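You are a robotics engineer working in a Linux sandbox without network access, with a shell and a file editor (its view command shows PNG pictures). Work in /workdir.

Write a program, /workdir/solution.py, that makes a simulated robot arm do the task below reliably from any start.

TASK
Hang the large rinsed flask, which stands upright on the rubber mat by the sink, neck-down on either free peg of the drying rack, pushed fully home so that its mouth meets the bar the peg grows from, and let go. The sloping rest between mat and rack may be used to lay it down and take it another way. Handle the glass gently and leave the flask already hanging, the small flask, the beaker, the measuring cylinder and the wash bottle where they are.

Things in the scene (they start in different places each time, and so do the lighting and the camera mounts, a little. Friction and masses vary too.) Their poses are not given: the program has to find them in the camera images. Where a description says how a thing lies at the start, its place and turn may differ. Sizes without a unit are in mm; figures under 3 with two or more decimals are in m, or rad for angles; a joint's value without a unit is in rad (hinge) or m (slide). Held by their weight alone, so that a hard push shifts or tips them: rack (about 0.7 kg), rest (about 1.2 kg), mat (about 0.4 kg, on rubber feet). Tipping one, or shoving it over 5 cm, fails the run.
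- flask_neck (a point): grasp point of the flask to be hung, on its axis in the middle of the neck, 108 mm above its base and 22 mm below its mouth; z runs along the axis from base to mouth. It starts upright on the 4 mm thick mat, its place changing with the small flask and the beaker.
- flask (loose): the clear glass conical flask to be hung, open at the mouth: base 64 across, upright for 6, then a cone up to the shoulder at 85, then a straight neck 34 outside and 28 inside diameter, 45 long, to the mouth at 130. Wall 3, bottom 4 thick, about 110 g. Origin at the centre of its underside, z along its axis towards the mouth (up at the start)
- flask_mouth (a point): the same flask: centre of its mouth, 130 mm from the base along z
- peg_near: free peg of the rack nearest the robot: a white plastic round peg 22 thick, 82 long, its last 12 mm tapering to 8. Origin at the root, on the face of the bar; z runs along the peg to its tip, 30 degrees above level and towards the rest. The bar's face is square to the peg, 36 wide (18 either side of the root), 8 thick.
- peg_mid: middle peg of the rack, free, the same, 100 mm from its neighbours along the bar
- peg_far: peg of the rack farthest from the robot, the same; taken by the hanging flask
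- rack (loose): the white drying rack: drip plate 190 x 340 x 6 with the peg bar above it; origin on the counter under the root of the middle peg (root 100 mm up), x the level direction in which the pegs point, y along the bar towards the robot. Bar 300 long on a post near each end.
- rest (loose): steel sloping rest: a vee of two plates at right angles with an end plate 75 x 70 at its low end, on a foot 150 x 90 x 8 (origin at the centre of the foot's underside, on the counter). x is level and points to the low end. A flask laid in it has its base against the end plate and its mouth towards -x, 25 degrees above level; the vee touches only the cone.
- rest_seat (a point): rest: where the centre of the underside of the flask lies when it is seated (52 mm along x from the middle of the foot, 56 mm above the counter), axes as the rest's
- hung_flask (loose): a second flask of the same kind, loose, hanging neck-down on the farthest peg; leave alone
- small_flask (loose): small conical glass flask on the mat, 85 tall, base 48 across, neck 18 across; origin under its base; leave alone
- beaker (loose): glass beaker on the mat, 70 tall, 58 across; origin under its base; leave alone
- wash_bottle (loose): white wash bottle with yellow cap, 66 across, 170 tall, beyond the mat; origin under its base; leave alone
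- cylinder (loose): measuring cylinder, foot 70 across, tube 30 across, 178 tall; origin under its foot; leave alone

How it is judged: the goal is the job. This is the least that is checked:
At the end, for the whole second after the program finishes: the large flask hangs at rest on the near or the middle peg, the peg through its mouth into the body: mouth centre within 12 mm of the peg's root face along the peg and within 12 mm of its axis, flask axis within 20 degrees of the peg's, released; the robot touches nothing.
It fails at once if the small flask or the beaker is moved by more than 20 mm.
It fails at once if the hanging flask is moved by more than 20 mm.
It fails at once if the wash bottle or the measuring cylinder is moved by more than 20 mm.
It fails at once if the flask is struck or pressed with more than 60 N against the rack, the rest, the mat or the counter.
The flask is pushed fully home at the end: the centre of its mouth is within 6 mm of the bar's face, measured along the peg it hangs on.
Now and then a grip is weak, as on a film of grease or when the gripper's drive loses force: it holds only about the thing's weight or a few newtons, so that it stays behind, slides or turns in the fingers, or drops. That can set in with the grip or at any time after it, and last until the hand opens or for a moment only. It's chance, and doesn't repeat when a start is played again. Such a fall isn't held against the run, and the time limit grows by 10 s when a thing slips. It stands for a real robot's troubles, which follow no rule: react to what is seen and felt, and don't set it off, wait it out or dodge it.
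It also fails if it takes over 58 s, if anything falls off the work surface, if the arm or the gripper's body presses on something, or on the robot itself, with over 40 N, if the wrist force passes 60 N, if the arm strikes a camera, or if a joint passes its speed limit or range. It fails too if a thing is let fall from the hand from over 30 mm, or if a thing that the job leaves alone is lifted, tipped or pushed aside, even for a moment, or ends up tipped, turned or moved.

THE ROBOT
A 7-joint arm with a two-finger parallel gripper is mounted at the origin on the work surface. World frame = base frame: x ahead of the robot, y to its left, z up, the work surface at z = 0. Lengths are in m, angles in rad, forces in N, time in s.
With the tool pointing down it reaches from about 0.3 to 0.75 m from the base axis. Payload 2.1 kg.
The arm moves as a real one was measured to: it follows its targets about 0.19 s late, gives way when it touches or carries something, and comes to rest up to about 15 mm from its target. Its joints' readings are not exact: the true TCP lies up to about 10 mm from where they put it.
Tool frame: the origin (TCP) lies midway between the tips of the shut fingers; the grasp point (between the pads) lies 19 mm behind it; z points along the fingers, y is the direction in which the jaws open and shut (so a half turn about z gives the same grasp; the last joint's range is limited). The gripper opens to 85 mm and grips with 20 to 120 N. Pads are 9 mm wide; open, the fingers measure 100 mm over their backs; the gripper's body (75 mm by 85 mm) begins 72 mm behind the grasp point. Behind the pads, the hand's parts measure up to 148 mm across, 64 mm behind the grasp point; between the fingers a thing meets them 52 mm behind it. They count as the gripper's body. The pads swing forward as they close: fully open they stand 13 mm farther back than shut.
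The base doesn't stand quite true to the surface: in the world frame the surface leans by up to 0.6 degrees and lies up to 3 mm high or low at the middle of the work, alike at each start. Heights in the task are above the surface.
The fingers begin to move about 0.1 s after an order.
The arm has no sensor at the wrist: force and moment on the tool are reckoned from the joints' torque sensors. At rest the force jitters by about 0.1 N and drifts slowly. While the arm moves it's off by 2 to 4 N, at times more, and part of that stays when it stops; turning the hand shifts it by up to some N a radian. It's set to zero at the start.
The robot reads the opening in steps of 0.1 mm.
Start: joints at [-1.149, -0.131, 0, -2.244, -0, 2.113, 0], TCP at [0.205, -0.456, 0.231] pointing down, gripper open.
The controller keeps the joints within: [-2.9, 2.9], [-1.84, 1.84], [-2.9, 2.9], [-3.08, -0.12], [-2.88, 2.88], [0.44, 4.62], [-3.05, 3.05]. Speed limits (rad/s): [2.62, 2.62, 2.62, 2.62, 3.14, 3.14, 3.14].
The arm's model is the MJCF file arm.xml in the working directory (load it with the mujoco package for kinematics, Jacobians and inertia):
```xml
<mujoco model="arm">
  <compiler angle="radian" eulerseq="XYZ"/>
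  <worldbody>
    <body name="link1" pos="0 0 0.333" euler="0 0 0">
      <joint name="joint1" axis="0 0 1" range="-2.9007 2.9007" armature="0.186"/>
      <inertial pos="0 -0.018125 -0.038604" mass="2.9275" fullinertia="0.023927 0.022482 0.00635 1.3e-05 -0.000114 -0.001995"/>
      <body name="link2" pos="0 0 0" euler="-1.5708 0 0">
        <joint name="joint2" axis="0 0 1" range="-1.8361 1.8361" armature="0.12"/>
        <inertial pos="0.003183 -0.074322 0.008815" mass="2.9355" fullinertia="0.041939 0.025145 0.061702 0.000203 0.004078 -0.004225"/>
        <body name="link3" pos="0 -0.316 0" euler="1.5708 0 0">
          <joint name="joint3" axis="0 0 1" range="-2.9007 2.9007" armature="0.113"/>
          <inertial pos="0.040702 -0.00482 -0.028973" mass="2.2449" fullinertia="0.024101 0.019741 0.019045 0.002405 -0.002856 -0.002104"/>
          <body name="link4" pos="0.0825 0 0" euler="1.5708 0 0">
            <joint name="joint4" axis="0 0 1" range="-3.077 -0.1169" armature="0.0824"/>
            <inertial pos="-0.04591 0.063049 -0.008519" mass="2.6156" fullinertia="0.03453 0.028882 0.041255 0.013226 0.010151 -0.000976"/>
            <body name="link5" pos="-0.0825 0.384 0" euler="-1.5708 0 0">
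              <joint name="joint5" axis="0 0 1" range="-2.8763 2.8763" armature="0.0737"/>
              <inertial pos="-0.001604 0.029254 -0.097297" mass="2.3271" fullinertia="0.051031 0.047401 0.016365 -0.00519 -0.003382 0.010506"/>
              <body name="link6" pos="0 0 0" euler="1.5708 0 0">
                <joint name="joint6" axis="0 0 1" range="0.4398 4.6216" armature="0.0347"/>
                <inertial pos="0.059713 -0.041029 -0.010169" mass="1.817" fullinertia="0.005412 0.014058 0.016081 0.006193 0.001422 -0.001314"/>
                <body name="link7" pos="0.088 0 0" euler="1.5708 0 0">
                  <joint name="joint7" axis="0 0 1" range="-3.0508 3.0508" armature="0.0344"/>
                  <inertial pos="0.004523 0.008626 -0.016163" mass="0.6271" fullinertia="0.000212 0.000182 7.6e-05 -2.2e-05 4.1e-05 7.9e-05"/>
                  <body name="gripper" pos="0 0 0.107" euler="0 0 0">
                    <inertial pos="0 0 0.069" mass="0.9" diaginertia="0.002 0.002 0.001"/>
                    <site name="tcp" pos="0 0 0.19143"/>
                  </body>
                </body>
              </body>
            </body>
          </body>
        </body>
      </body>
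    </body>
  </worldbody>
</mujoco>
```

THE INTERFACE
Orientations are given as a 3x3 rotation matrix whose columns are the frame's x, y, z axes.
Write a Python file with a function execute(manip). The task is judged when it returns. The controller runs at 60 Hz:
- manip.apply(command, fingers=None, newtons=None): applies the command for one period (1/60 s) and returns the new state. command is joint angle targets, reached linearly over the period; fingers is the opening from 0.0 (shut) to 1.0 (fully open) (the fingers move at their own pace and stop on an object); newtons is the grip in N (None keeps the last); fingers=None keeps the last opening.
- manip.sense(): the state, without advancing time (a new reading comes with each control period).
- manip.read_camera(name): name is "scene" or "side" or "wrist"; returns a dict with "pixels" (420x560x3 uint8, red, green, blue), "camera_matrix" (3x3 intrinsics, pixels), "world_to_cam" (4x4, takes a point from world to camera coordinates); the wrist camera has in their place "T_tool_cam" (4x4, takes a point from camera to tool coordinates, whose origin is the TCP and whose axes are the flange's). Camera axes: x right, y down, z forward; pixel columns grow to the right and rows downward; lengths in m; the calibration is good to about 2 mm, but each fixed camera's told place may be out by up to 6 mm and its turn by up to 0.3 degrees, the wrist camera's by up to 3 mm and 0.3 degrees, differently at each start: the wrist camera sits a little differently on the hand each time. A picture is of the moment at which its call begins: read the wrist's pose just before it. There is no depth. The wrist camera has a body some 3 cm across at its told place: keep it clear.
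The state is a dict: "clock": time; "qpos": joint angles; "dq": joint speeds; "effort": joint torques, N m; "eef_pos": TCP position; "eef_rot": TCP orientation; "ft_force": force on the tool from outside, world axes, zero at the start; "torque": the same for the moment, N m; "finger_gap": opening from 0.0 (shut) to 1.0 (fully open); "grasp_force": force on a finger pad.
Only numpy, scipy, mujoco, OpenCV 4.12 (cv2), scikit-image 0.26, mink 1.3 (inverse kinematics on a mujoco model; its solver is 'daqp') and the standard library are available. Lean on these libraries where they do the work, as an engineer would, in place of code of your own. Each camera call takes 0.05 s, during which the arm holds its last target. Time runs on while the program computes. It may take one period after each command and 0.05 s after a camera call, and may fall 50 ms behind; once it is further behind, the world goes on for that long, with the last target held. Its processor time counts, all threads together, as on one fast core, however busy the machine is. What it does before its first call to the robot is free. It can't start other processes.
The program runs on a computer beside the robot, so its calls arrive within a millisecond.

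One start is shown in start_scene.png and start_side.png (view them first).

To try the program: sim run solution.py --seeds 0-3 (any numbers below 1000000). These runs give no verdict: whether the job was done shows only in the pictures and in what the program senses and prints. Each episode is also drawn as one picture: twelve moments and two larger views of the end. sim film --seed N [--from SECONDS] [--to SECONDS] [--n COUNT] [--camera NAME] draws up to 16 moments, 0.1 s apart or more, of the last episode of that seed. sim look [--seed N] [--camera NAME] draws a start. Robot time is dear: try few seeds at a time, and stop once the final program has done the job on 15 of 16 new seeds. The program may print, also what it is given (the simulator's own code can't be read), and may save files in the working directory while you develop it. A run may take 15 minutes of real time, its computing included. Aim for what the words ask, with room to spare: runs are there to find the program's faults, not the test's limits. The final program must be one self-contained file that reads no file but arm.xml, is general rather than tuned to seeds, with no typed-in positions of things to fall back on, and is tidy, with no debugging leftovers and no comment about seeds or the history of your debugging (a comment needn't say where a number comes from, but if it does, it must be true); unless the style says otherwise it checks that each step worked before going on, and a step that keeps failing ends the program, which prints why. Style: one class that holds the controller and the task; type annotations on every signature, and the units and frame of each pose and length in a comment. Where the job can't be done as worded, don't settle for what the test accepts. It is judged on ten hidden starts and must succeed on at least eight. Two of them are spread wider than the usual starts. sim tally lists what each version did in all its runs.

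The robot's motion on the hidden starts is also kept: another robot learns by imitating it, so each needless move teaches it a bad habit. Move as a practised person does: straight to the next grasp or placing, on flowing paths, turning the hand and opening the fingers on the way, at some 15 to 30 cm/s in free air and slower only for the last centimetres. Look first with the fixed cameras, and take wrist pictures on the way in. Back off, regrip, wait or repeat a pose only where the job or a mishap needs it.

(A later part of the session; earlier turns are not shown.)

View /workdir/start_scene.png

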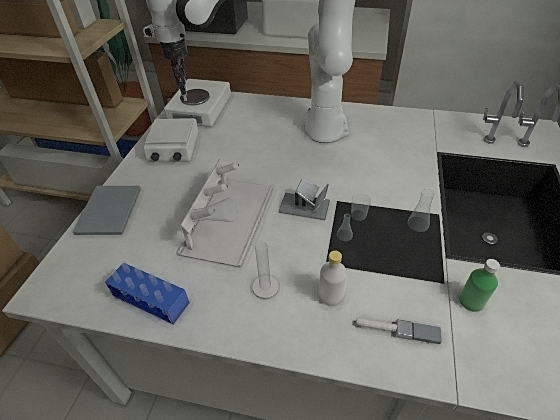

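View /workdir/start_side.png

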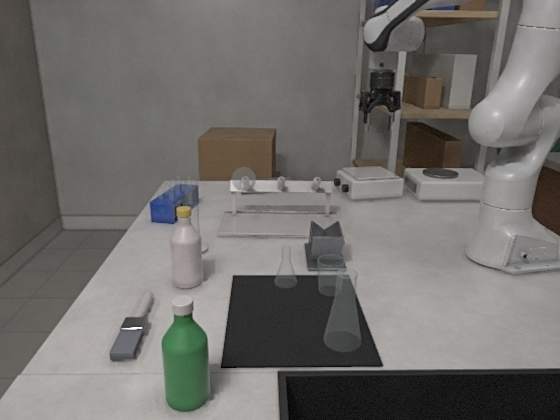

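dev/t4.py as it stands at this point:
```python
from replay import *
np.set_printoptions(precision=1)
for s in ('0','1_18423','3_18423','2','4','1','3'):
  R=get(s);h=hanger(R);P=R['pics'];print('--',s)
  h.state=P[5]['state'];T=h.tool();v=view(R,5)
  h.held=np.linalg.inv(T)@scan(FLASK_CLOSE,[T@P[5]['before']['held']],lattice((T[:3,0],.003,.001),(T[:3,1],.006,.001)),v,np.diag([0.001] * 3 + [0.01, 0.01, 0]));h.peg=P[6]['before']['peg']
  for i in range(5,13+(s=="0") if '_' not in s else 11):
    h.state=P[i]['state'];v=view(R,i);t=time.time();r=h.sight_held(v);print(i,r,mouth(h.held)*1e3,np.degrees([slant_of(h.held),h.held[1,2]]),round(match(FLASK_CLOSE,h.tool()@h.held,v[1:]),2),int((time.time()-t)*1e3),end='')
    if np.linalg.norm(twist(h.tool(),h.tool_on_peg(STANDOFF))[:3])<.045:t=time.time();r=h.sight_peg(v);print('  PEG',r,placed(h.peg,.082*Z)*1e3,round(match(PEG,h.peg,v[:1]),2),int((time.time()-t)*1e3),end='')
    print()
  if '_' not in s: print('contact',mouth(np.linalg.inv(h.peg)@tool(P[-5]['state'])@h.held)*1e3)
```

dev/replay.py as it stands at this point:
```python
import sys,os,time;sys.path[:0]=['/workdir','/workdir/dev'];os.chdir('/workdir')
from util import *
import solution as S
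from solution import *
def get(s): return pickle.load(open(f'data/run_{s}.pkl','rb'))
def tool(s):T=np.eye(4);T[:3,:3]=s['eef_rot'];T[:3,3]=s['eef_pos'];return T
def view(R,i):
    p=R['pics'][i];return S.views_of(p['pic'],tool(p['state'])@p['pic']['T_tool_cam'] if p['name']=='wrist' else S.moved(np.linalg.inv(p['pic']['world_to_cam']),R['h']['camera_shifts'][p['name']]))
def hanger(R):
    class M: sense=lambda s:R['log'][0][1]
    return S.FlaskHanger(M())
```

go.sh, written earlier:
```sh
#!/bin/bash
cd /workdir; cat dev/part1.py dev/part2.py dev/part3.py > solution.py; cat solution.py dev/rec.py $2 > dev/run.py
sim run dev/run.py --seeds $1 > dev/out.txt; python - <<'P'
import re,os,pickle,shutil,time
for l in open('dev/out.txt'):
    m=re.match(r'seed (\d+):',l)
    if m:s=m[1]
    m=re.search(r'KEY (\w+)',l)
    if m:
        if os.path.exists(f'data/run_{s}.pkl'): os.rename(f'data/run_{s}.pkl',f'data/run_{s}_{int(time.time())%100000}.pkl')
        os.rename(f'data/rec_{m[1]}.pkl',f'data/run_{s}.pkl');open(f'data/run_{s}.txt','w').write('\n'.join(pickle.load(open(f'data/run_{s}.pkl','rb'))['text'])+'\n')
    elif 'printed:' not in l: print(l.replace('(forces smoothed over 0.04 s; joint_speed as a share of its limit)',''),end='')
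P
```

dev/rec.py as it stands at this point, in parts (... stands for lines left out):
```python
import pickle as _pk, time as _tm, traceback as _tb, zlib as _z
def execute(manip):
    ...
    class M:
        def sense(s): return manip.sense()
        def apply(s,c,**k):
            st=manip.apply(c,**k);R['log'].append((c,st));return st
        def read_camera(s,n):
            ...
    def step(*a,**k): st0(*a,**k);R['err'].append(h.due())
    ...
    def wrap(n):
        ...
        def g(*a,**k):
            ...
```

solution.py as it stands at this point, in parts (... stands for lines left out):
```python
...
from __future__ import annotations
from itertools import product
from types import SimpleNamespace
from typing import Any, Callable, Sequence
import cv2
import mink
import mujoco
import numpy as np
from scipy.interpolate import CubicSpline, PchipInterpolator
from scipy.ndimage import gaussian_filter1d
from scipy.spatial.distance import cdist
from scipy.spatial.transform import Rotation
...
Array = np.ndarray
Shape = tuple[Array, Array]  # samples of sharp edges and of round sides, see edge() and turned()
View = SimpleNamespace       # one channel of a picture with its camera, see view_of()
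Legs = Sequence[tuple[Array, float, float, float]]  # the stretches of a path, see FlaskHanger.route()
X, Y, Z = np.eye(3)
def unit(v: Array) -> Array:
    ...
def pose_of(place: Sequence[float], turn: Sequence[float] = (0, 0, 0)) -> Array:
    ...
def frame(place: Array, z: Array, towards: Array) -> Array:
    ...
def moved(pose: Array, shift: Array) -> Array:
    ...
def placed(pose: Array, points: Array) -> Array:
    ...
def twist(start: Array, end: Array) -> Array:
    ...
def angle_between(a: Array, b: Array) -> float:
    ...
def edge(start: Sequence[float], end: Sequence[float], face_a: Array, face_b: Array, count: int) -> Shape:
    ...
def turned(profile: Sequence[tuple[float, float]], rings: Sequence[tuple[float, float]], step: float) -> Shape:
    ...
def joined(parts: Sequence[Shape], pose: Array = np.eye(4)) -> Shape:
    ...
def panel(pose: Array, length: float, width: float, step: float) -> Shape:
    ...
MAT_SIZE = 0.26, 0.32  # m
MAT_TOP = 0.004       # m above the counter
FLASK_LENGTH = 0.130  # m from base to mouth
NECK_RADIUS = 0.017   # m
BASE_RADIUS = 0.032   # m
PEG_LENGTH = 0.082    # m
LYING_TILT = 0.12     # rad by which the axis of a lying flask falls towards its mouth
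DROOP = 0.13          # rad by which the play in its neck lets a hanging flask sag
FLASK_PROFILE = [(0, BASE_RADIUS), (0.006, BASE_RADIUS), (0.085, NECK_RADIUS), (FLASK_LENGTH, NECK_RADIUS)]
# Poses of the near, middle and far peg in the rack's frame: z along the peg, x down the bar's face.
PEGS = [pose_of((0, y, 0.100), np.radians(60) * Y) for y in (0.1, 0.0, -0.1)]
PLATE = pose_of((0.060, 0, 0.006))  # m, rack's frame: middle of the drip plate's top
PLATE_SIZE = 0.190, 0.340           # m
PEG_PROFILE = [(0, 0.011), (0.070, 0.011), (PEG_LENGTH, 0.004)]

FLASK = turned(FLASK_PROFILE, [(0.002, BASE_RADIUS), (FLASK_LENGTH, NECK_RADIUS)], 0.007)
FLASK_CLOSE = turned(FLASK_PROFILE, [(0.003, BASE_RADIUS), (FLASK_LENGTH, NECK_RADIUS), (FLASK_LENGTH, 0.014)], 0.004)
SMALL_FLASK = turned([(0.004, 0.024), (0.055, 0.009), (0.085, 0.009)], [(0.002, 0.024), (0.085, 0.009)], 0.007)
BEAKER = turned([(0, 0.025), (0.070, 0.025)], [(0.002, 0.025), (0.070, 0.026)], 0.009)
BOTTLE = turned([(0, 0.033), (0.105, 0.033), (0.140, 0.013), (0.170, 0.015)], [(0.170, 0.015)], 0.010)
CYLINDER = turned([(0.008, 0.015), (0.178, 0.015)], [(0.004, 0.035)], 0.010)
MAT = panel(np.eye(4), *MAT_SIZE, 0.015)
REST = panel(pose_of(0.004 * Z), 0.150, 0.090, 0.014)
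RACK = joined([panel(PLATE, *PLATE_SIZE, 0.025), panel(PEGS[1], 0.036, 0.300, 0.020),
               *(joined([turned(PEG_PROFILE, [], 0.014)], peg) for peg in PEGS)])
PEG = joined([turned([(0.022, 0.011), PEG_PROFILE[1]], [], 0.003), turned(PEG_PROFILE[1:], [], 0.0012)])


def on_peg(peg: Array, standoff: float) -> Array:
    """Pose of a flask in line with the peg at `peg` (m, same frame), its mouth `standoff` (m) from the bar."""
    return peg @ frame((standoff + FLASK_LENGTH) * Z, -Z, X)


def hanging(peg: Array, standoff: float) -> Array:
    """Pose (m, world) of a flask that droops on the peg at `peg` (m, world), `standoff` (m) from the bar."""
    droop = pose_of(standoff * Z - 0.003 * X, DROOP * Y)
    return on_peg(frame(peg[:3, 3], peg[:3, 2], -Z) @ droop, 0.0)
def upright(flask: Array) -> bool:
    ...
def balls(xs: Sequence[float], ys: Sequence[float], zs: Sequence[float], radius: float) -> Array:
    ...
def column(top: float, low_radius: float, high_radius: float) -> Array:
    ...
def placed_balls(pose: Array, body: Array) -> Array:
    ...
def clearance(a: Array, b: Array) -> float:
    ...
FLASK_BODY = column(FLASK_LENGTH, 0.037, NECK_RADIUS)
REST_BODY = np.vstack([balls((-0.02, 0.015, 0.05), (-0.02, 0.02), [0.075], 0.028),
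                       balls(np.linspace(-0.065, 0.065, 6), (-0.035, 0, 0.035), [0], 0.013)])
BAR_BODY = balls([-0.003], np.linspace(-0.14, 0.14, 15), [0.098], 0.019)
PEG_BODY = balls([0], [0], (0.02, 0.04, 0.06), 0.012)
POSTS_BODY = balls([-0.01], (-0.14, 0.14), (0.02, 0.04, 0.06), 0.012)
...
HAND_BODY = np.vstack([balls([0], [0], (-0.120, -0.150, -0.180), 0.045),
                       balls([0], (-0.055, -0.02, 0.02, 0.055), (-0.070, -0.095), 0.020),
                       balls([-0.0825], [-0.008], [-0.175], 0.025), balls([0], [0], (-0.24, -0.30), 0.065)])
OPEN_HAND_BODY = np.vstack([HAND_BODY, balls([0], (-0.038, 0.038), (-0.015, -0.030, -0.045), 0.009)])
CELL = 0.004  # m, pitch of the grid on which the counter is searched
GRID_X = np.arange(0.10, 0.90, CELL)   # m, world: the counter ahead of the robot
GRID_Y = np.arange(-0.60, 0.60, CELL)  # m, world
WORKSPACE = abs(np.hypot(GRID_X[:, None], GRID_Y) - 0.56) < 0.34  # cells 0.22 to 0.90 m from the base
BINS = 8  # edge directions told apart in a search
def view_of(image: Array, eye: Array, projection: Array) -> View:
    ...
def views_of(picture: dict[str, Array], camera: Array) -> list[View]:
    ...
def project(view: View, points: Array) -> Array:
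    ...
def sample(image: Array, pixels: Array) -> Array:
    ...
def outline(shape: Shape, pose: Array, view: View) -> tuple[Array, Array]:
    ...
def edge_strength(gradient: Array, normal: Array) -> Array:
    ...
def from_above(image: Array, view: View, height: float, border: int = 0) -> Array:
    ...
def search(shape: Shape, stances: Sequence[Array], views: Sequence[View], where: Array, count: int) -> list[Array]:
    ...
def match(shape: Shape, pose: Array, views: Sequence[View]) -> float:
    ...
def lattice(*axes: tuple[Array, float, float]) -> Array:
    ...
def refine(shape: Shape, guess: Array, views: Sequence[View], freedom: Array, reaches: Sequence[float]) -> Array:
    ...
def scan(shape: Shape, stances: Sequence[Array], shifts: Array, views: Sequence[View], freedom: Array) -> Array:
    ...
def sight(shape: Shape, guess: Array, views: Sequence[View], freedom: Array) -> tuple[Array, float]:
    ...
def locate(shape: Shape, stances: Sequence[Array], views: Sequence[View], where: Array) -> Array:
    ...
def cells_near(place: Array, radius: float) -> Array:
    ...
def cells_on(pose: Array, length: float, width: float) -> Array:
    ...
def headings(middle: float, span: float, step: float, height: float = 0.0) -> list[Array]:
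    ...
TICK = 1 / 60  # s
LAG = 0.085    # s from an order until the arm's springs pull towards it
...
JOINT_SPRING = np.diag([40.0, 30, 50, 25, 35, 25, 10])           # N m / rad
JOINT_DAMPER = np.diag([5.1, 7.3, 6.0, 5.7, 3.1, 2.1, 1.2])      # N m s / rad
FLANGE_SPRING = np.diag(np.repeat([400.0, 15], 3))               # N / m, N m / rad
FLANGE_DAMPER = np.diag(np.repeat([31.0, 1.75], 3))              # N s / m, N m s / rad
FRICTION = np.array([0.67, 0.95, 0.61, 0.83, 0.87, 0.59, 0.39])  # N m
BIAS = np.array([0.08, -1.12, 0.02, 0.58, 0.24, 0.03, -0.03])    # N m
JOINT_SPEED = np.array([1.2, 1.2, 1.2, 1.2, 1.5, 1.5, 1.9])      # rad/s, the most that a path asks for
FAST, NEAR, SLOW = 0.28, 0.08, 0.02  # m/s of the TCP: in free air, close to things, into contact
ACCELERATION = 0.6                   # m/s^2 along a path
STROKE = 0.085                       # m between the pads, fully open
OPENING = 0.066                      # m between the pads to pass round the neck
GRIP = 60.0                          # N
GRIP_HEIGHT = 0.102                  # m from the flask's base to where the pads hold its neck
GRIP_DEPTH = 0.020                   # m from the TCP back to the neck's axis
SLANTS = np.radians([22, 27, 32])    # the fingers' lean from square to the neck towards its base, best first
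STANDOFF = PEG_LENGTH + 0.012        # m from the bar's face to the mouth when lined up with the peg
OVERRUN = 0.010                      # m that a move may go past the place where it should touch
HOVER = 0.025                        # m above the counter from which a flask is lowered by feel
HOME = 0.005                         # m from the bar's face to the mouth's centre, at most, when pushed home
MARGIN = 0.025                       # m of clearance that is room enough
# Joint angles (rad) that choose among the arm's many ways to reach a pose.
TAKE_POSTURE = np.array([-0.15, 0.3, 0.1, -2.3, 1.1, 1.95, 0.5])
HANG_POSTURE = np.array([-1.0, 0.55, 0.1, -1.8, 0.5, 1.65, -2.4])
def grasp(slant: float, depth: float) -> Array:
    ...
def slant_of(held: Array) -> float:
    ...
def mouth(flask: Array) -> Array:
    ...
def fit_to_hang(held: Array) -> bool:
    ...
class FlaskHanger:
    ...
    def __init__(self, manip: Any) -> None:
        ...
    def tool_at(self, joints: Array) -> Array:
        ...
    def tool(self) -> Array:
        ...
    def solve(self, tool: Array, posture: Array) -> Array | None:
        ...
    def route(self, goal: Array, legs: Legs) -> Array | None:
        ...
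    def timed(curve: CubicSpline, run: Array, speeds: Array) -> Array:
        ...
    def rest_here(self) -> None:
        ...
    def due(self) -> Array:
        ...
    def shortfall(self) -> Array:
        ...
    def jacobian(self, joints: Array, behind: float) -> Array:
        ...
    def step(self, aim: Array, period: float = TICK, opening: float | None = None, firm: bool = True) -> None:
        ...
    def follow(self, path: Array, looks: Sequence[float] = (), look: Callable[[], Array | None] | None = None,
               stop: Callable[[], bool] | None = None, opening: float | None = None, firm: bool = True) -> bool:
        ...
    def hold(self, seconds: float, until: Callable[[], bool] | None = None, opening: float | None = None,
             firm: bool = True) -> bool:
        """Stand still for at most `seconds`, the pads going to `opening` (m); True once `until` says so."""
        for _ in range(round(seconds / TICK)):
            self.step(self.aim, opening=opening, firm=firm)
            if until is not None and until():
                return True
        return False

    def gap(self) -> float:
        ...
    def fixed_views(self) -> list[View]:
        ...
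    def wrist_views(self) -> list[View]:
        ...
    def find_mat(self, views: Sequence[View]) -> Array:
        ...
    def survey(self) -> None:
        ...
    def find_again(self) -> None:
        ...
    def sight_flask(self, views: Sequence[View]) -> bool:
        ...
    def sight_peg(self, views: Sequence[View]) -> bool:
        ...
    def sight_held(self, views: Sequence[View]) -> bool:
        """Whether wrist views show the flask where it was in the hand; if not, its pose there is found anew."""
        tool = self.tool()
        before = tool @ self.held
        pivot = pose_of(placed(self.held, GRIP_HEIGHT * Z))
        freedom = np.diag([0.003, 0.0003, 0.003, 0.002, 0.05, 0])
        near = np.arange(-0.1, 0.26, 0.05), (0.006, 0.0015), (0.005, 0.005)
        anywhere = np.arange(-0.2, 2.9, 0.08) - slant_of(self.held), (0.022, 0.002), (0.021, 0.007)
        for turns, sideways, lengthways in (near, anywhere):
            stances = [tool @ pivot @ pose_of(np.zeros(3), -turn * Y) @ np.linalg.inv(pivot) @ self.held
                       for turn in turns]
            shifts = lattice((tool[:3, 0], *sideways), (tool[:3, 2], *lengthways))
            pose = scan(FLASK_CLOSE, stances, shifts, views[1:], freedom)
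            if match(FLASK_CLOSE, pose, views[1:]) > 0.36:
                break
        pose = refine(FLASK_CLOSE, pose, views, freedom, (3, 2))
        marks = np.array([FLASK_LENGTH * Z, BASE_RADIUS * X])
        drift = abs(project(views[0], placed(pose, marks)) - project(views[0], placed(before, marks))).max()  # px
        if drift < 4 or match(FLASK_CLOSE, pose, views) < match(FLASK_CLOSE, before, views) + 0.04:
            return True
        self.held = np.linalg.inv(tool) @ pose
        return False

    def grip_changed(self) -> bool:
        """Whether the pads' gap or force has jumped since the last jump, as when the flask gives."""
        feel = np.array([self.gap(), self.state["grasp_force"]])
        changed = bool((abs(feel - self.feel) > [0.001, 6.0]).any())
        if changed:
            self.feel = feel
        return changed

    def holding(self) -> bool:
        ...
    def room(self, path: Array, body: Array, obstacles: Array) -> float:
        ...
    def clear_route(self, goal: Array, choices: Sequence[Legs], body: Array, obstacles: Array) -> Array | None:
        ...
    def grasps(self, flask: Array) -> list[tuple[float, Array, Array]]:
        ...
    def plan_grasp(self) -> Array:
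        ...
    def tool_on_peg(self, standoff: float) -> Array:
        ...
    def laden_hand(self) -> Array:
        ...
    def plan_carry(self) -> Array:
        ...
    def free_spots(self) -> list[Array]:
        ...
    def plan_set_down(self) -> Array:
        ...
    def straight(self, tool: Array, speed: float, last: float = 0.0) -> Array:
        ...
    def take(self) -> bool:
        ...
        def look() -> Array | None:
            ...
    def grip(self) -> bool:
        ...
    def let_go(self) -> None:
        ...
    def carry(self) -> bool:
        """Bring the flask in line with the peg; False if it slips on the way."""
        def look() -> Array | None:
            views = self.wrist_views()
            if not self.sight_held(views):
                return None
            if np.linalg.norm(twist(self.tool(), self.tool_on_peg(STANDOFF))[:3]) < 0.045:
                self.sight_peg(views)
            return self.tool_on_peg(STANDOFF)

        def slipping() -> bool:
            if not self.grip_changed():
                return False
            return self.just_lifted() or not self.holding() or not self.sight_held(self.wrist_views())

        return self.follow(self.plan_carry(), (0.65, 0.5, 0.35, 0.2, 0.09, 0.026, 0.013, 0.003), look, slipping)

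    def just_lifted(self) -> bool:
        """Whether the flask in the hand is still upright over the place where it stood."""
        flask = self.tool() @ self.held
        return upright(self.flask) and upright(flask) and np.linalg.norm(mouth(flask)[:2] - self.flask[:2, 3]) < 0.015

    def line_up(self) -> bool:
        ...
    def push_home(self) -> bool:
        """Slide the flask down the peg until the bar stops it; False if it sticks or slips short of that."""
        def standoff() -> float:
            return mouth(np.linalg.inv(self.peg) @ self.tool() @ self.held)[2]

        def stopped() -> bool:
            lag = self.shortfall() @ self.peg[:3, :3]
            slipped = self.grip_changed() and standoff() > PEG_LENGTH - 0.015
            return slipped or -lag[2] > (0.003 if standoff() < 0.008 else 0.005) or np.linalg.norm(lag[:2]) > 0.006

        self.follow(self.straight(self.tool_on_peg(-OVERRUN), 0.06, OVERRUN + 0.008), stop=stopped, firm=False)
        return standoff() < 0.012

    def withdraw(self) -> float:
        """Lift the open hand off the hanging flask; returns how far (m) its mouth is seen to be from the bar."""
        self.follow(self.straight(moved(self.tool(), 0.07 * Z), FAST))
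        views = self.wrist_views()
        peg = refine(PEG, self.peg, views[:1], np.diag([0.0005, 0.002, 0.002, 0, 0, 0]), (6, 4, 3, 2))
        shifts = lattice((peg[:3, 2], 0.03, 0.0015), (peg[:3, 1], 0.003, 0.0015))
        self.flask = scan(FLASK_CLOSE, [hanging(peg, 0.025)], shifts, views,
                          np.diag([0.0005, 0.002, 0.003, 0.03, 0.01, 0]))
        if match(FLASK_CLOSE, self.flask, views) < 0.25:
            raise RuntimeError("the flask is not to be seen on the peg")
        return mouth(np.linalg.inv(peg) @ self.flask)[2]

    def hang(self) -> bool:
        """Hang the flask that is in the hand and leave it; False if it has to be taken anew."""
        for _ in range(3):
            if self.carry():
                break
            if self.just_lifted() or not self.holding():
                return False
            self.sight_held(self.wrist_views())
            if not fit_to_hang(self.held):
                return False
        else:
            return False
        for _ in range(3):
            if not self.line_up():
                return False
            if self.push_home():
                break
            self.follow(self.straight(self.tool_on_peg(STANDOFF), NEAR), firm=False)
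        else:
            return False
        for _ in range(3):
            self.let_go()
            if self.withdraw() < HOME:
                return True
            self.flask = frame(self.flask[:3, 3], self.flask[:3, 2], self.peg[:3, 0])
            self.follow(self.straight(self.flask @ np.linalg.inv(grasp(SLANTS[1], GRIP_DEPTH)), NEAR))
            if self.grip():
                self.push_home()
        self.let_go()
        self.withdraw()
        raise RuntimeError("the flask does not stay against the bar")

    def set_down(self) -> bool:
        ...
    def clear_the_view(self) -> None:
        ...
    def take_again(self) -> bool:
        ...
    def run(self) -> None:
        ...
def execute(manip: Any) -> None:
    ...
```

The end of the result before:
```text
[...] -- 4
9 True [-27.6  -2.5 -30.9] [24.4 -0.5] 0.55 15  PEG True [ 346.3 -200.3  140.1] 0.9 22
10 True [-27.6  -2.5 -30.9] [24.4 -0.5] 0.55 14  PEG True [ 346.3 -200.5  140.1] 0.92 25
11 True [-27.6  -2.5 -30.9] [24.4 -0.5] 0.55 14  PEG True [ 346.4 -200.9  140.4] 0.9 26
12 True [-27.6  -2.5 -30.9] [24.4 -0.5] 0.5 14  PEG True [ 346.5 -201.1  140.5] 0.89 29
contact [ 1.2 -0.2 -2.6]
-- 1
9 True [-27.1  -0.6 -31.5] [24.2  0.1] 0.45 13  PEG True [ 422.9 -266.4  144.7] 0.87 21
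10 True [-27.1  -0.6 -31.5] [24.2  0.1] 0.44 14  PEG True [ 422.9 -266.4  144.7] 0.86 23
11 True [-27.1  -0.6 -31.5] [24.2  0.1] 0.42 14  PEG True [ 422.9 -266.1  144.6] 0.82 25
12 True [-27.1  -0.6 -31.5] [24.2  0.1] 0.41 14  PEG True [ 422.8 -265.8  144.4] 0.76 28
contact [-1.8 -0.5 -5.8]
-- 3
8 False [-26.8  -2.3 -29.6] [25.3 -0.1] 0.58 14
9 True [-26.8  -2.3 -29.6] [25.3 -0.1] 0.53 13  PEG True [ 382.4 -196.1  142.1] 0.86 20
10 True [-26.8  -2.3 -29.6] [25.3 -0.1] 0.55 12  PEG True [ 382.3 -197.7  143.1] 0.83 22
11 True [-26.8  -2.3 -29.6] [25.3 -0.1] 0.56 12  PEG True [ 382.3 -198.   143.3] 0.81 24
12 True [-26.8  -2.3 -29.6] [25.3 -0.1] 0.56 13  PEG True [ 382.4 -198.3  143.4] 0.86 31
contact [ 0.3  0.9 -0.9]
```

```bash
cd /workdir/dev; sed -i 's/\[(0.003, BASE_RADIUS), (FLASK_LENGTH, NECK_RADIUS), (FLASK_LENGTH, 0.014)\]/[*FLASK_RINGS, (FLASK_LENGTH, 0.014)]/; s/^FLASK = turned(FLASK_PROFILE, .*/FLASK_RINGS = [(0, BASE_RADIUS), (FLASK_LENGTH, 0.0174)]  # the base and the lip\n\nFLASK = turned(FLASK_PROFILE, FLASK_RINGS, 0.007)/' part1.py
sed -i 's/OVERRUN = 0.010/OVERRUN = 0.012/' part2.py; sed -i 's/0.06, OVERRUN + 0.008/0.06, OVERRUN + 0.006/' part3.py
cat part?.py > ../solution.py; OMP_NUM_THREADS=1 python t4.py | grep -E "^--|^5|False|contact"
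cat > brief.sh <<'E'
for s in "$@"; do echo "== $s"; grep -vE "sight_held True|plan_grasp|let_go" /workdir/data/run_$s.txt | sed 's/ [0-9]*ms$//; s/  */ /g'; done
E
./go.sh 5-8; bash brief.sh 5 6 7 8; sim tally | tail -2
```

```text
-- 0
5 True [-26.   -3.5 -33.2] [31.5 -0.7] 0.51 15
contact [ 0.6  1.1 -3.2]
-- 1_18423
5 True [-26.8  -0.2 -29.9] [24.5 -0.1] 0.46 14
7 False [-24.6  -0.4 -31.9] [33.  -0.2] 0.46 14
-- 3_18423
5 True [-26.9  -2.3 -30.1] [24.6 -0.2] 0.6 14
6 False [-28.7  -2.4 -26. ] [25.8 -0.4] 0.59 14
8 False [-27.4  -2.7 -28.8] [33.6 -0.5] 0.55 14
-- 2
5 True [-27.3  -3.3 -30.3] [24.5 -0.6] 0.48 14
contact [ -0.2 -24.5  42.7]
-- 4
5 True [-26.9  -2.5 -29.4] [24.2 -0.5] 0.61 14
8 False [-26.4  -2.6 -29. ] [25.8 -0.6] 0.59 15
contact [ 2.4 -0.2 -0.7]
-- 1
5 True [-26.9  -0.6 -31.4] [24.9  0.2] 0.46 14
8 False [-26.3  -0.3 -29.3] [25.6  0.2] 0.49 13
contact [-0.1 -0.8 -4.1]
-- 3
5 True [-26.8  -2.2 -29.9] [24.6 -0.2] 0.6 12
8 False [-26.1  -2.3 -29.1] [26.1 -0.2] 0.61 14
contact [0.4 0.9 0. ]
seed 5: ran (17.72 s, 0.38 s of it while the program computed)
  peaks : {'wrist_N': 2.52, 'joint_speed': 0.64}
    The flask hangs on the peg, against the bar.
seed 6: ran (14.16 s, 0.41 s of it while the program computed)
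  peaks : {'wrist_N': 2.84, 'joint_speed': 0.64}
    The flask hangs on the peg, against the bar.
seed 7: ran (14.42 s, 0.38 s of it while the program computed)
  peaks : {'wrist_N': 2.19, 'joint_speed': 0.64}
    The flask hangs on the peg, against the bar.
seed 8: ran (14.37 s, 0.4 s of it while the program computed)
  peaks : {'wrist_N': 2.44, 'joint_speed': 0.64}
    The flask hangs on the peg, against the bar.
seed 5 drawn, picture: /workdir/pics/film_27_5.png
seed 6 drawn, picture: /workdir/pics/film_27_6.png
seed 7 drawn, picture: /workdir/pics/film_27_7.png
seed 8 drawn, picture: /workdir/pics/film_27_8.png
4 run
== 5
0.00 #1 survey None [488.5 339.2 6.6] [ 0. 0. 57.3] [ 451.7 -322.2 -1.5]
3.75 #2 sight_flask True [492.3 337.8 9.5] [ 0. 0.1 57.3] 0.61
4.02 #3 sight_flask True [492.4 339. 9.3] [-0.1 0.3 57.3] 0.62
4.32 #4 sight_flask True [492.9 339.9 9.4] [-0.2 0.5 57.3] 0.62
5.47 #5 grip True 31.1 60 [-27.2 -3.7 -32.1] [26.4 -1.2]
5.47 #5 take True
5.47 #5 plan_carry [ 350.9 -252.4 139.5] [90.7]
8.90 #11 sight_peg True [ 343.7 -252.7 138.4] [89.7 30. ] 0.82
9.07 #12 sight_peg True [ 343.6 -252.7 138.4] [90.1 30. ] 0.77
9.22 #13 sight_peg True [ 343.8 -255. 139.4] [90.6 30. ] 0.81
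9.65 #13 carry True [ 0.2 -0.2 94.8]
9.65 #14 sight_peg True [ 343.9 -255.3 139.5] [90.6 29.9] 0.89
9.65 #14 line_up True
11.97 #14 push_home True [ 0.2 -0.2 -1.4]
13.12 #15 withdraw 7.5
14.80 #16 grip True 31.3 60 [-26.9 -2.8 -32.2] [26.9 0.2]
15.23 #16 push_home True [-2.5 2.2 3.1]
16.37 #17 withdraw -2.5
== 6
0.00 #1 survey None [500.8 294.8 6.5] [ 0. 0. 57.3] [ 467.6 -402.2 -0.2]
3.58 #2 sight_flask True [503.8 286.4 8.6] [-0. -0. 57.3] 0.82
3.84 #3 sight_flask True [504.2 286.9 8.9] [ 0. 0.2 57.3] 0.82
4.14 #4 sight_flask True [504.9 288. 9.1] [-0.1 0.3 57.3] 0.81
5.29 #5 grip True 30.3 63 [-28.1 -3.5 -29.3] [21.3 -0.8]
5.29 #5 take True
5.29 #5 plan_carry [ 375.7 -321. 140.8] [83.9]
8.57 #11 sight_peg True [ 367.4 -322.8 141.3] [83.7 30. ] 0.84
8.74 #12 sight_peg True [ 367.5 -323.2 141.7] [83.2 30. ] 0.72
8.89 #13 sight_peg True [ 367.8 -324.5 142. ] [82.7 30.1] 0.78
9.29 #13 carry True [ 0.2 0.3 94.4]
9.29 #14 sight_peg True [ 367.7 -325.6 142.7] [82.7 30.2] 0.79
9.29 #14 line_up True
11.66 #14 push_home True [-0.1 -0.3 -2.2]
12.81 #15 withdraw 0.5
== 7
0.00 #1 survey None [526.5 328.4 6.5] [ 0. 0. 57.3] [ 501.1 -267.9 1. ]
3.67 #2 sight_flask True [528.3 321.5 7.5] [-0.1 0. 57.3] 0.82
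3.92 #3 sight_flask True [529. 321.6 8.5] [-0.3 0.3 57.3] 0.83
4.22 #4 sight_flask True [529.5 322. 9.2] [-0.3 0.4 57.3] 0.82
5.37 #5 grip True 30.6 61 [-27.9 -1.3 -30.2] [21.7 -0.2]
5.37 #5 take True
5.37 #5 plan_carry [ 407.9 -188.2 142. ] [84.8]
8.47 #10 sight_held False [-25.2 -1.5 -29.1] [23.1 -0.2] 0.54
8.58 #10 carry False [ -0.6 0.5 118.6]
8.58 #11 sight_held False [-27.4 -1.6 -28. ] [22. -0.2] 0.57
8.58 #11 plan_carry [ 407.9 -188.2 142. ] [84.8]
8.90 #12 sight_peg True [ 404. -194.6 141.8] [85.2 30. ] 0.86
9.05 #13 sight_peg True [ 403.8 -195.3 142.3] [85.3 30. ] 0.83
9.50 #13 carry True [ 0. -0.1 94.8]
9.50 #14 sight_peg True [ 403.8 -195.1 142.3] [85.3 30. ] 0.81
9.50 #14 line_up True
11.92 #14 push_home True [ 0.1 -0.8 -3.9]
13.07 #15 withdraw 0.9
== 8
0.00 #1 survey None [437.5 271.5 6.1] [ 0. 0. 57.3] [ 558.8 -319.9 -0.5]
3.40 #2 sight_flask True [436.6 271. 1.1] [ 0.1 0. 57.3] 0.78
3.67 #3 sight_flask True [437.4 265.3 10.3] [ 0.1 -0. 57.3] 0.78
3.97 #4 sight_flask True [437.2 268.1 9.1] [ 0.1 -0. 57.3] 0.76
5.12 #5 grip True 30.3 62 [-26.2 -1.3 -28.3] [21.5 0. ]
5.12 #5 take True
5.12 #5 plan_carry [ 450.1 -263.2 140.5] [97.9]
7.60 #9 sight_held False [-26.2 -1.3 -29.5] [23.5 -0. ] 0.51
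7.78 #9 carry False [ 6.7 -2.5 166.2]
7.78 #10 sight_held False [-24.8 -1.4 -28.3] [29.3 -0.1] 0.53
7.78 #10 plan_carry [ 450.1 -263.2 140.5] [97.9]
8.55 #11 sight_held False [-25.2 -1.3 -27.2] [27.1 -0.1] 0.52
8.67 #11 carry False [ 3.2 -1.1 117. ]
8.67 #12 plan_carry [ 450.1 -263.2 140.5] [97.9]
8.98 #13 sight_peg True [ 442.2 -252.4 143.5] [96.6 30. ] 0.87
9.12 #14 sight_peg True [ 442.3 -252.8 143.6] [96.6 30. ] 0.83
9.62 #14 carry True [ 0.9 -0.2 93.5]
9.62 #15 sight_peg True [ 442.3 -252.9 143.6] [96.7 30. ] 0.85
9.62 #15 line_up True
11.87 #15 push_home True [-1.7 -0.1 -0.4]
13.02 #16 withdraw 1.7
version 7, dev/run.py: 4 runs, on seeds 5-8; peak wrist force 3 N, highest fall 5 mm, largest shift of a thing to be left alone 3 mm
The program as it stands hasn't run.
```

```bash
cd /workdir/dev; cat > feel.py <<'E'
from replay import *
for s in sys.argv[1:]:
  R=get(s);last=(0,0);print(s,end=': ')
  for c,x in R['log']:
    k=(x['finger_gap']*85,x['grasp_force'])
    if k[0]<36 and (abs(k[0]-last[0])>.35+4*(k[1]==0) or abs(k[1]-last[1])>2): print('%.2f %.1f %.0f'%(x['clock'],*k),end=' | ');last=k
  print()
E
python feel.py 5 6 7 8; python -c "
from replay import *
ims=[]
for s,i in ((5,15),(5,17),(6,15),(8,16)):
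    R=get(s);p=R['pics'][i];ims.append(draw(S,p['pic'],view(R,i)[0],[(FLASK_CLOSE,p['after']['flask']),(joined([PEG,panel(pose_of((0,-.1,0)),.036,.3,.006)]),p['after']['peg'])],2,(60,330,150,380)))
for s,i in ((7,10),(8,9),(8,10),(8,11)):
    R=get(s);p=R['pics'][i];ims.append(draw(S,p['pic'],view(R,i)[0],[(FLASK_CLOSE,tool(p['state'])@R['pics'][5]['after']['held'])],2,(150,420,150,380)))
montage(ims,4)"
```

View /workdir/pics/z.png

```text
5: 5.38 35.2 0 | 5.40 32.9 17 | 5.42 31.1 61 | 12.08 32.6 24 | 12.10 34.7 0 | 14.72 35.3 1 | 14.73 33.0 20 | 14.75 31.3 63 | 14.77 31.3 60 | 15.07 31.3 58 | 15.08 31.2 48 | 15.10 31.2 44 | 15.17 31.3 41 | 15.18 31.8 28 | 15.23 32.0 26 | 15.35 33.4 0 | 
6: 5.21 35.2 0 | 5.22 32.7 4 | 5.24 30.8 48 | 5.26 30.3 63 | 11.78 31.7 28 | 11.79 33.9 0 | 
7: 5.28 35.2 0 | 5.30 32.7 7 | 5.32 30.8 51 | 5.33 30.6 61 | 12.03 32.0 26 | 12.05 34.0 0 | 
8: 5.03 35.2 0 | 5.05 32.7 7 | 5.07 30.8 49 | 5.08 30.3 63 | 7.60 30.3 60 | 11.98 31.8 27 | 12.00 33.9 0 |
```

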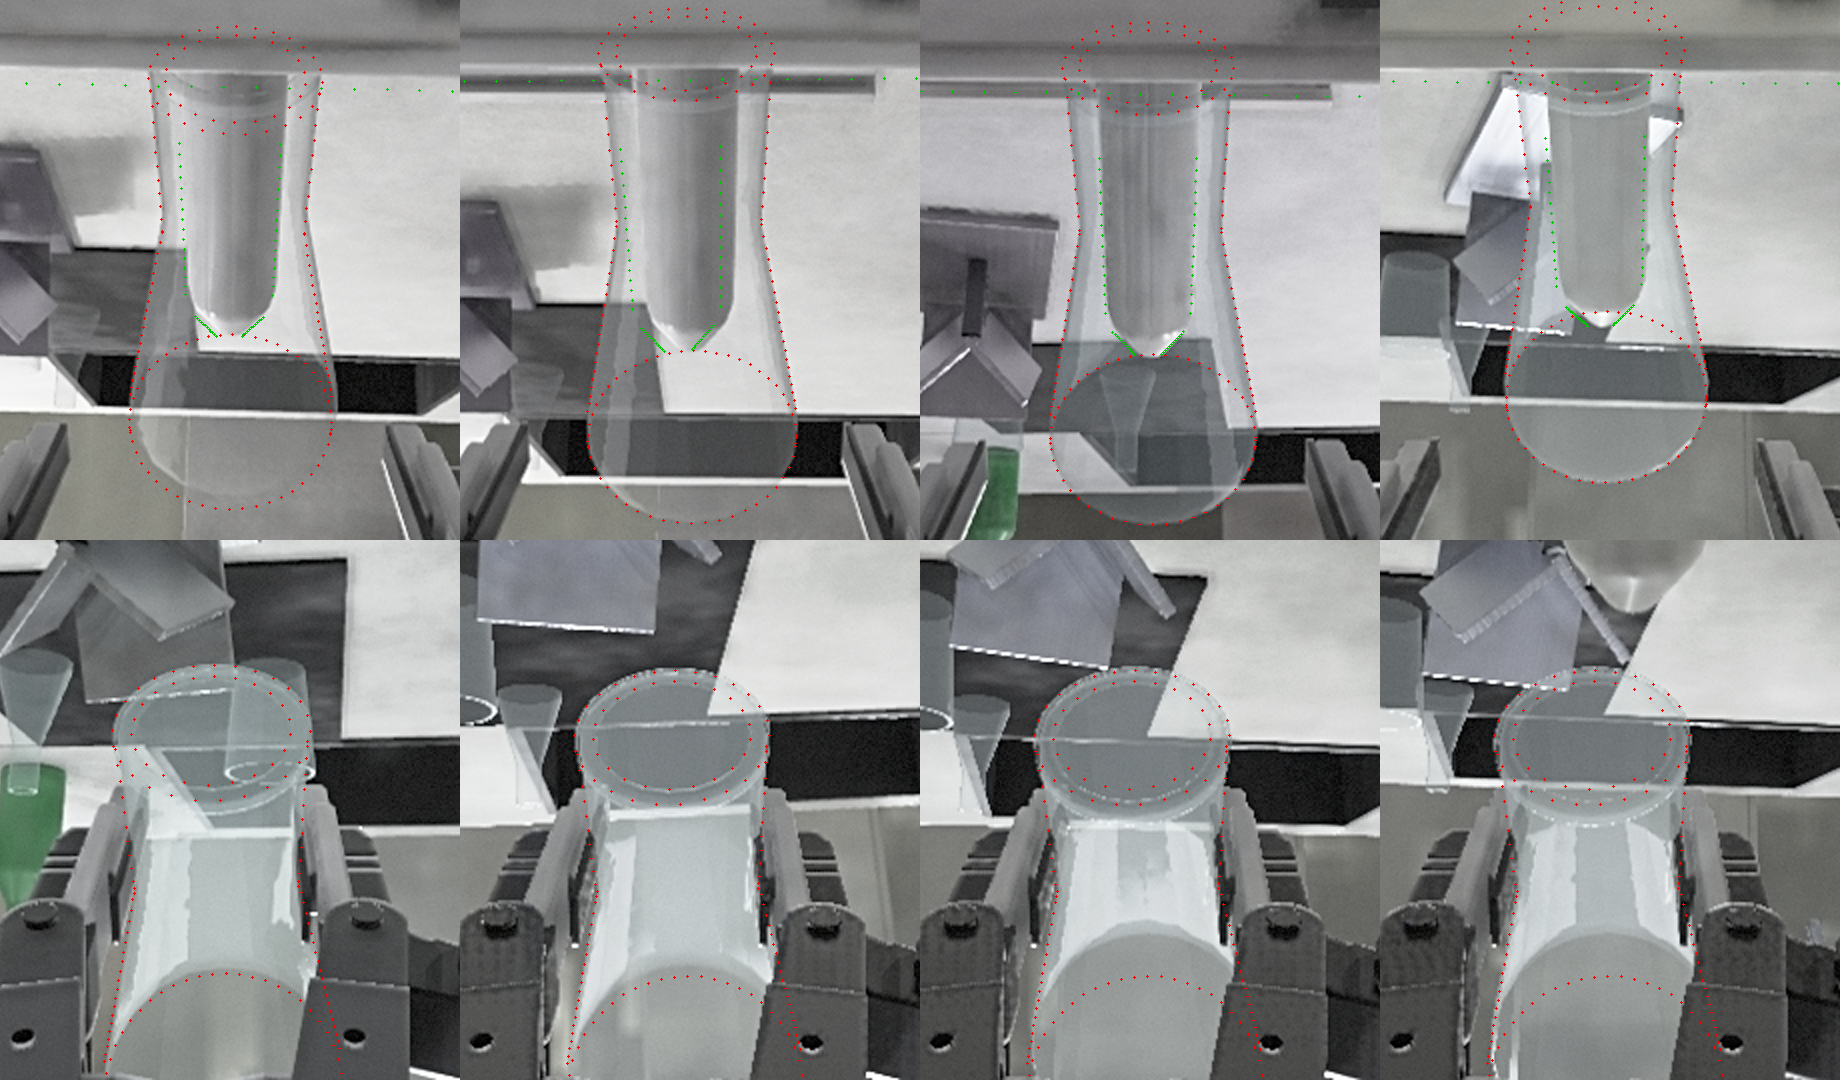

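```bash
cd /workdir/dev; python - <<'E'
def between(s,a,b,new): i=s.index(a);j=s.index(b,i);return s[:i]+new+s[j:]
s=open('part3.py').read()
s=between(s,'    def withdraw','    def hang(','''    def withdraw(self) -> float:
        """Let go and lift the hand off the hanging flask; returns how far (m) its mouth is seen to be from the bar."""
        self.let_go()
        self.follow(self.straight(moved(self.tool(), 0.07 * Z), FAST))
        return self.sight_hung(self.wrist_views())

''')
s=s.replace('''            self.let_go()
            if self.withdraw()''','''            if self.withdraw()''').replace('''        self.let_go()
        self.withdraw()
        raise RuntimeError("the flask does not stay against the bar")''','''        if self.withdraw() > HOME:
            raise RuntimeError("the flask does not stay against the bar")
        return True''')
s=s.replace('''    def grip_changed''','''    def sight_hung(self, views: Sequence[View]) -> float:
        """Fit the peg and the flask on it to wrist views; returns the distance (m) from the bar to its mouth."""
        shifts = lattice((self.peg[:3, 2], 0.006, 0.001), (self.peg[:3, 1], 0.005, 0.001))
        self.peg = scan(PEG_AND_BAR, [self.peg], shifts, views[:1], np.diag([0.0001, 0.001, 0.001, 0.003, 0, 0.003]))
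        stances = [hanging(self.peg, standoff) for standoff in np.arange(-0.002, 0.06, 0.003)]
        shifts = lattice((self.peg[:3, 2], 0.001, 0.001), (self.peg[:3, 1], 0.002, 0.001))
        self.flask = scan(FLASK, stances, shifts, views, np.diag([0.0001, 0.001, 0.002, 0.02, 0.002, 0]))
        if match(FLASK, self.flask, views) < 0.3:
            raise RuntimeError("the flask is not to be seen on the peg")
        return mouth(np.linalg.inv(self.peg) @ self.flask)[2]

    def grip_changed''')
s=s.replace('''        self.peg = scan(PEG_AND_BAR, [self.peg],''','''        square = frame(self.peg[:3, 3], self.peg[:3, 2], -Z)
        self.peg = scan(PEG_AND_BAR, [square],''')
s=between(s,"        drift = ","            return True",'''        drift = np.linalg.norm(np.subtract(*(project(views[0], placed(at, marks)) for at in (pose, before))), axis=1)
        if (drift < [5, 9]).all() or match(FLASK_CLOSE, pose, views) < match(FLASK_CLOSE, before, views) + 0.04:
''')
s=s.replace('''            if not self.sight_held(views):
                return None
''','''            if not self.sight_held(views) and (self.just_lifted() or not fit_to_hang(self.held)):
                return None
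''')
s=between(s,"        def slipping","    def just_lifted",'''        def slipping() -> bool:
            if not self.grip_changed():
                return False
            return self.just_lifted() or not self.holding() or look() is None

        return self.follow(self.plan_carry(), (0.65, 0.5, 0.35, 0.2, 0.09, 0.026, 0.013, 0.003), look, slipping)

''').replace("False if it slips on the way.","False if it slips too far on the way or gives on lifting.")
s=between(s,"        for _ in range(3):\n            if self.carry","        for _ in range(3):\n            if not self.line_up","        if not self.carry():\n            return False\n")
open('part3.py','w').write(s)
s=open('part1.py').read()
s=s.replace("\n\n\ndef on_peg","\nPEG_AND_BAR = joined([PEG, edge((-0.018, -0.045, 0), (-0.018, 0.045, 0), -X, Z, 20)])\n\n\ndef on_peg")
open('part1.py','w').write(s)
E
cat part?.py > ../solution.py; cat > t5.py <<'E'
from replay import *
np.set_printoptions(precision=1)
for s,i in ((0,20),(1,17),(3,17),(4,17),(5,15),(5,17),(6,15),(7,15),(8,16),(2,17)):
    R=get(s);h=hanger(R);p=R['pics'][i];h.state=p['state'];h.peg=p0=p['before']['peg'];v=view(R,i);t=time.time()
    try:d=h.sight_hung(v)
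    except Exception as e:d=-1
    f=np.linalg.inv(h.peg)@h.flask
    print(s,round(d*1e3,1),(np.linalg.inv(p0)@h.peg)[:3,3]*1e3,mouth(f)*1e3,np.degrees(f[:2,2]),round(match(FLASK,h.flask,v),2),round(time.time()-t,3))
E
python t5.py
```

```text
0 2.2 [-0.   0.8 -3.7] [-3.1 -0.   2.2] [-7.4  0.5] 0.56 0.026
1 2.2 [-0.   0.3 -3.6] [-3.1 -0.5  2.2] [-7.4 -1. ] 0.5 0.027
3 2.8 [-0.1  0.7 -3.6] [-3.   0.   2.8] [-7.5  0.2] 0.58 0.027
4 3.5 [ 0.   1.1 -3.7] [-3.   0.1  3.5] [-7.5  0.3] 0.6 0.027
5 5.2 [-0.   0.8 -3.4] [-3.3  0.1  5.2] [-7.5 -0.6] 0.4 0.026
5 3.7 [-0.   3.8 -3.2] [-3.1  0.2  3.7] [-7.5  0.5] 0.44 0.025
6 2.5 [ 0.   0.2 -2.2] [-3.2  0.1  2.5] [-7.5 -0.5] 0.66 0.026
7 2.0 [ 0.   1.1 -1.8] [-3.2 -0.2  2. ] [-7.5 -0.2] 0.64 0.028
8 2.9 [-0.   1.  -2.7] [-3.2  0.   2.9] [-7.5  0. ] 0.56 0.027
2 -1000.0 [-0.  -0.5  6.1] [-3.1 -1.4 53.3] [-7.4  0.2] 0.18 0.027
```

```bash
cd /workdir/dev; sed -i 's/scan(FLASK, stances, shifts, views, np.diag(\[0.0001/scan(FLASK, stances, shifts, views[1:], np.diag([0.0001/' part3.py; cat part?.py > ../solution.py; python t5.py | cut -d' ' -f1,2 | tr '\n' ';'
sed -i 's/            st=manip.apply(c,\*\*k);/            if "FAULT" in globals(): FAULT(H[0],k)\n            st=manip.apply(c,**k);/' rec.py
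cat > mkfault.sh <<'E'
# delay after first grip, duration, opening mm
cat > /workdir/dev/fault.py <<P
_F=dict(t=None,want=1.0,over=False)
def FAULT(h,k):
    if k['fingers'] is not None:
        _F['want']=k['fingers']
        if _F['t'] is not None and k['fingers']>0: _F['over']=True
    now=h.state['clock']
    if _F['t'] is None and h.state['grasp_force']>55: _F['t']=now;_F['gap']=h.gap()
    k['fingers']=_F['want']
    if _F['t'] is not None and not _F['over'] and $1<now-_F['t']<$1+$2: k['fingers']=$3/85
P
E
bash mkfault.sh 0.25 0.7 36; ./go.sh 9 dev/fault.py; bash mkfault.sh 2.2 0.4 40; ./go.sh 10 dev/fault.py;  bash mkfault.sh 2.6 30 32.8; ./go.sh 6 dev/fault.py; bash brief.sh 9 10 6; python feel.py 9 10 6
```

```text
0 2.2;1 1.9;3 2.6;4 3.8;5 2.3;5 3.8;6 3.5;7 2.3;8 2.9;2 -1000.0;seed 9: ran (18.21 s, 0.38 s of it while the program computed)
  peaks : {'wrist_N': 5.44, 'joint_speed': 0.65}
    The flask hangs on the peg, against the bar.
seed 9 drawn, picture: /workdir/pics/film_28_9.png
1 run
seed 10: ran (10.7 s, 0.82 s of it while the program computed)
  peaks : {'wrist_N': 2.02, 'joint_speed': 0.64}
    Traceback (most recent call last):
      File "/workdir/dev/run.py", line 1139, in execute
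        try: h.run()
             ~~~~~^^
      File "/workdir/dev/run.py", line 1092, in run
        gripped = self.take_again() if attempt else self.take()
                  ~~~~~~~~~~~~~~~^^
      File "/workdir/dev/run.py", line 1126, in g
        t0=_tm.thread_time();r=f(*a,**k);t1=_tm.thread_time();o=''
                               ~^^^^^^^^
      File "/workdir/dev/run.py", line 1079, in take_again
        return self.take()
               ~~~~~~~~~^^
      File "/workdir/dev/run.py", line 1126, in g
        t0=_tm.thread_time();r=f(*a,**k);t1=_tm.thread_time();o=''
                               ~^^^^^^^^
      File "/workdir/dev/run.py", line 951, in take
        if not self.follow(self.plan_grasp(), (0.13, 0.085, 0.045), look, opening=OPENING):
                           ~~~~~~~~~~~~~~~^^
      File "/workdir/dev/run.py", line 1126, in g
        t0=_tm.thread_time();r=f(*a,**k);t1=_tm.thread_time();o=''
                               ~^^^^^^^^
      File "/workdir/dev/run.py", line 856, in plan_grasp
        raise RuntimeError("there is no room to grasp the flask")
    RuntimeError: there is no room to grasp the flask
    
seed 10 drawn, picture: /workdir/pics/film_29_10.png
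1 run
seed 6: ran (13.81 s, 1.23 s of it while the program computed)
  peaks : {'wrist_N': 4.13, 'joint_speed': 0.64}
    Traceback (most recent call last):
      File "/workdir/dev/run.py", line 1139, in execute
        try: h.run()
             ~~~~~^^
      File "/workdir/dev/run.py", line 1092, in run
        gripped = self.take_again() if attempt else self.take()
                  ~~~~~~~~~~~~~~~^^
      File "/workdir/dev/run.py", line 1126, in g
        t0=_tm.thread_time();r=f(*a,**k);t1=_tm.thread_time();o=''
                               ~^^^^^^^^
      File "/workdir/dev/run.py", line 1079, in take_again
        return self.take()
               ~~~~~~~~~^^
      File "/workdir/dev/run.py", line 1126, in g
        t0=_tm.thread_time();r=f(*a,**k);t1=_tm.thread_time();o=''
                               ~^^^^^^^^
      File "/workdir/dev/run.py", line 951, in take
        if not self.follow(self.plan_grasp(), (0.13, 0.085, 0.045), look, opening=OPENING):
                           ~~~~~~~~~~~~~~~^^
      File "/workdir/dev/run.py", line 1126, in g
        t0=_tm.thread_time();r=f(*a,**k);t1=_tm.thread_time();o=''
                               ~^^^^^^^^
      File "/workdir/dev/run.py", line 856, in plan_grasp
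        raise RuntimeError("there is no room to grasp the flask")
    RuntimeError: there is no room to grasp the flask
    
seed 6 drawn, picture: /workdir/pics/film_30_6.png
1 run
== 9
0.00 #1 survey None [443.1 250.4 5.8] [ 0. 0. 57.3] [ 403. -362.9 -1. ]
3.41 #2 sight_flask True [447.7 243.2 7.5] [-0. 0.1 57.3] 0.72
3.67 #3 sight_flask True [447.8 243.9 7.1] [-0. 0.3 57.3] 0.71
3.96 #4 sight_flask True [448.4 244.5 7.5] [-0.1 0.4 57.3] 0.71
5.11 #5 grip True 30.6 61 [-26.1 -3.9 -34.8] [31.6 -0.8]
5.11 #5 take True
5.11 #5 plan_carry [ 296.7 -301.8 140. ] [95.5]
5.58 #5 carry False [ 254.2 -206.3 550.3]
5.58 #6 sight_held False [-17.2 -3.6 -35.6] [37.4 -0.8] 0.36
6.56 #6 set_down True
6.56 #7 sight_flask True [448.2 244. 8.7] [-0.3 0.3 57.3] 0.69
7.69 #8 sight_flask True [447.4 242.6 8. ] [-0.3 0.4 57.3] 0.74
8.09 #9 sight_flask True [447.1 243.7 7.8] [-0.2 0.3 57.3] 0.7
9.24 #10 grip True 31.1 60 [-25.8 -3.7 -34.6] [31.5 -0.9]
9.24 #10 take True
9.24 #10 take_again True
9.24 #10 plan_carry [ 296.7 -301.8 140. ] [95.5]
12.68 #15 sight_peg True [ 287.4 -309.1 141. ] [93.6 30. ] 0.8
12.82 #16 sight_peg True [ 287.3 -309.2 141. ] [93.8 30. ] 0.84
12.97 #17 sight_peg True [ 287.3 -309.3 141.2] [94.1 30.1] 0.77
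13.32 #17 carry True [-0.1 -0.4 94.6]
13.32 #18 sight_peg True [ 287.5 -310.4 141.5] [94.1 30.1] 0.7
13.32 #18 line_up True
15.69 #18 push_home True [ 0.4 -0.3 -2.2]
16.86 #19 withdraw 2.7
== 10
0.00 #1 survey None [520.8 312.5 6.5] [ 0. 0. 57.3] [ 440.3 -374. -1.5]
3.60 #2 sight_flask True [520.2 303.3 5.6] [-0.1 0.1 57.3] 0.83
3.87 #3 sight_flask True [520.5 304.2 5.7] [-0.2 0.4 57.3] 0.84
4.17 #4 sight_flask True [521.1 304.9 6.1] [-0.2 0.5 57.3] 0.83
5.32 #5 grip True 31.2 60 [-27.6 -0. -29.9] [21.8 0.5]
5.32 #5 take True
5.32 #5 plan_carry [ 347.1 -294.3 139.5] [84.8]
7.67 #10 sight_held False [-31.1 -0. -31.4] [36. 0.5] 0.38
7.73 #11 sight_held False [-12.7 -0.1 -18.5] [38.5 0.5] 0.3
8.02 #11 carry False [ 45.1 -18. 255.4]
8.02 #11 plan_set_down 
8.68 #12 set_down False
8.68 #13 sight_flask False [ 388. -120. 0.] [ 0. 0. 57.3] 0.2
8.68 #17 find_again None [308.8 -7. 32.7] [-56.6 -4.7 -7.9] [ 440.3 -374. -1.5]
== 6
0.00 #1 survey None [500.8 294.8 6.5] [ 0. 0. 57.3] [ 467.6 -402.2 -0.2]
3.52 #2 sight_flask True [503.9 285.8 8.9] [-0. 0. 57.3] 0.83
3.78 #3 sight_flask True [504.2 286.6 9.2] [ 0. 0.1 57.3] 0.82
4.08 #4 sight_flask True [504.8 287.9 9. ] [-0. 0.3 57.3] 0.82
5.23 #5 grip True 30.3 63 [-28.2 -3.5 -29.4] [21.3 -0.7]
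5.23 #5 take True
5.23 #5 plan_carry [ 375.7 -321. 140.8] [83.9]
7.95 #11 sight_held False [-26.8 -3.6 -31.1] [23.4 -0.8] 0.63
8.02 #12 sight_held False [-26.2 -3.7 -34.3] [31.1 -1. ] 0.64
8.52 #13 sight_held False [-29.6 -3.7 -43.4] [40.3 -1.1] 0.38
8.65 #13 carry False [-12.8 1. 109.1]
8.65 #13 plan_set_down 
10.38 #14 sight_held False [-29.1 -3.7 -42.4] [51.5 -1.1] 0.45
11.28 #14 set_down True
11.28 #15 sight_flask False [ 452. -184. 0.] [ 0. 0. 57.3] 0.14
11.28 #21 find_again None [ 460.8 -203. 34.9] [-19.4 53.6 -6.3] [ 467.6 -402.2 -0.2]
9: 5.03 35.2 0 | 5.04 32.7 4 | 5.06 30.8 52 | 5.08 30.6 61 | 5.46 32.0 25 | 5.47 34.2 0 | 5.56 36.0 1 | 6.14 34.7 0 | 6.16 32.5 10 | 6.17 30.8 58 | 6.19 30.7 60 | 6.42 32.2 22 | 6.44 34.3 0 | 9.16 35.2 0 | 9.18 32.9 18 | 9.19 31.1 60 | 15.81 32.5 27 | 15.82 34.5 0 | 
10: 5.23 35.2 0 | 5.25 32.9 20 | 5.27 31.2 62 | 7.60 32.6 26 | 8.03 34.0 0 | 8.07 29.1 0 | 8.10 24.1 0 | 8.13 19.1 0 | 8.17 14.3 0 | 8.23 4.2 0 | 8.40 10.9 0 | 8.43 15.8 0 | 8.47 20.8 0 | 8.50 25.8 0 | 8.53 30.8 0 | 8.57 35.8 0 | 
6: 5.15 35.2 0 | 5.17 32.7 4 | 5.18 30.8 48 | 5.20 30.3 63 | 7.95 32.5 12 | 8.02 32.9 5 | 8.13 32.9 7 | 8.25 32.9 5 | 11.17 34.3 0 |
```

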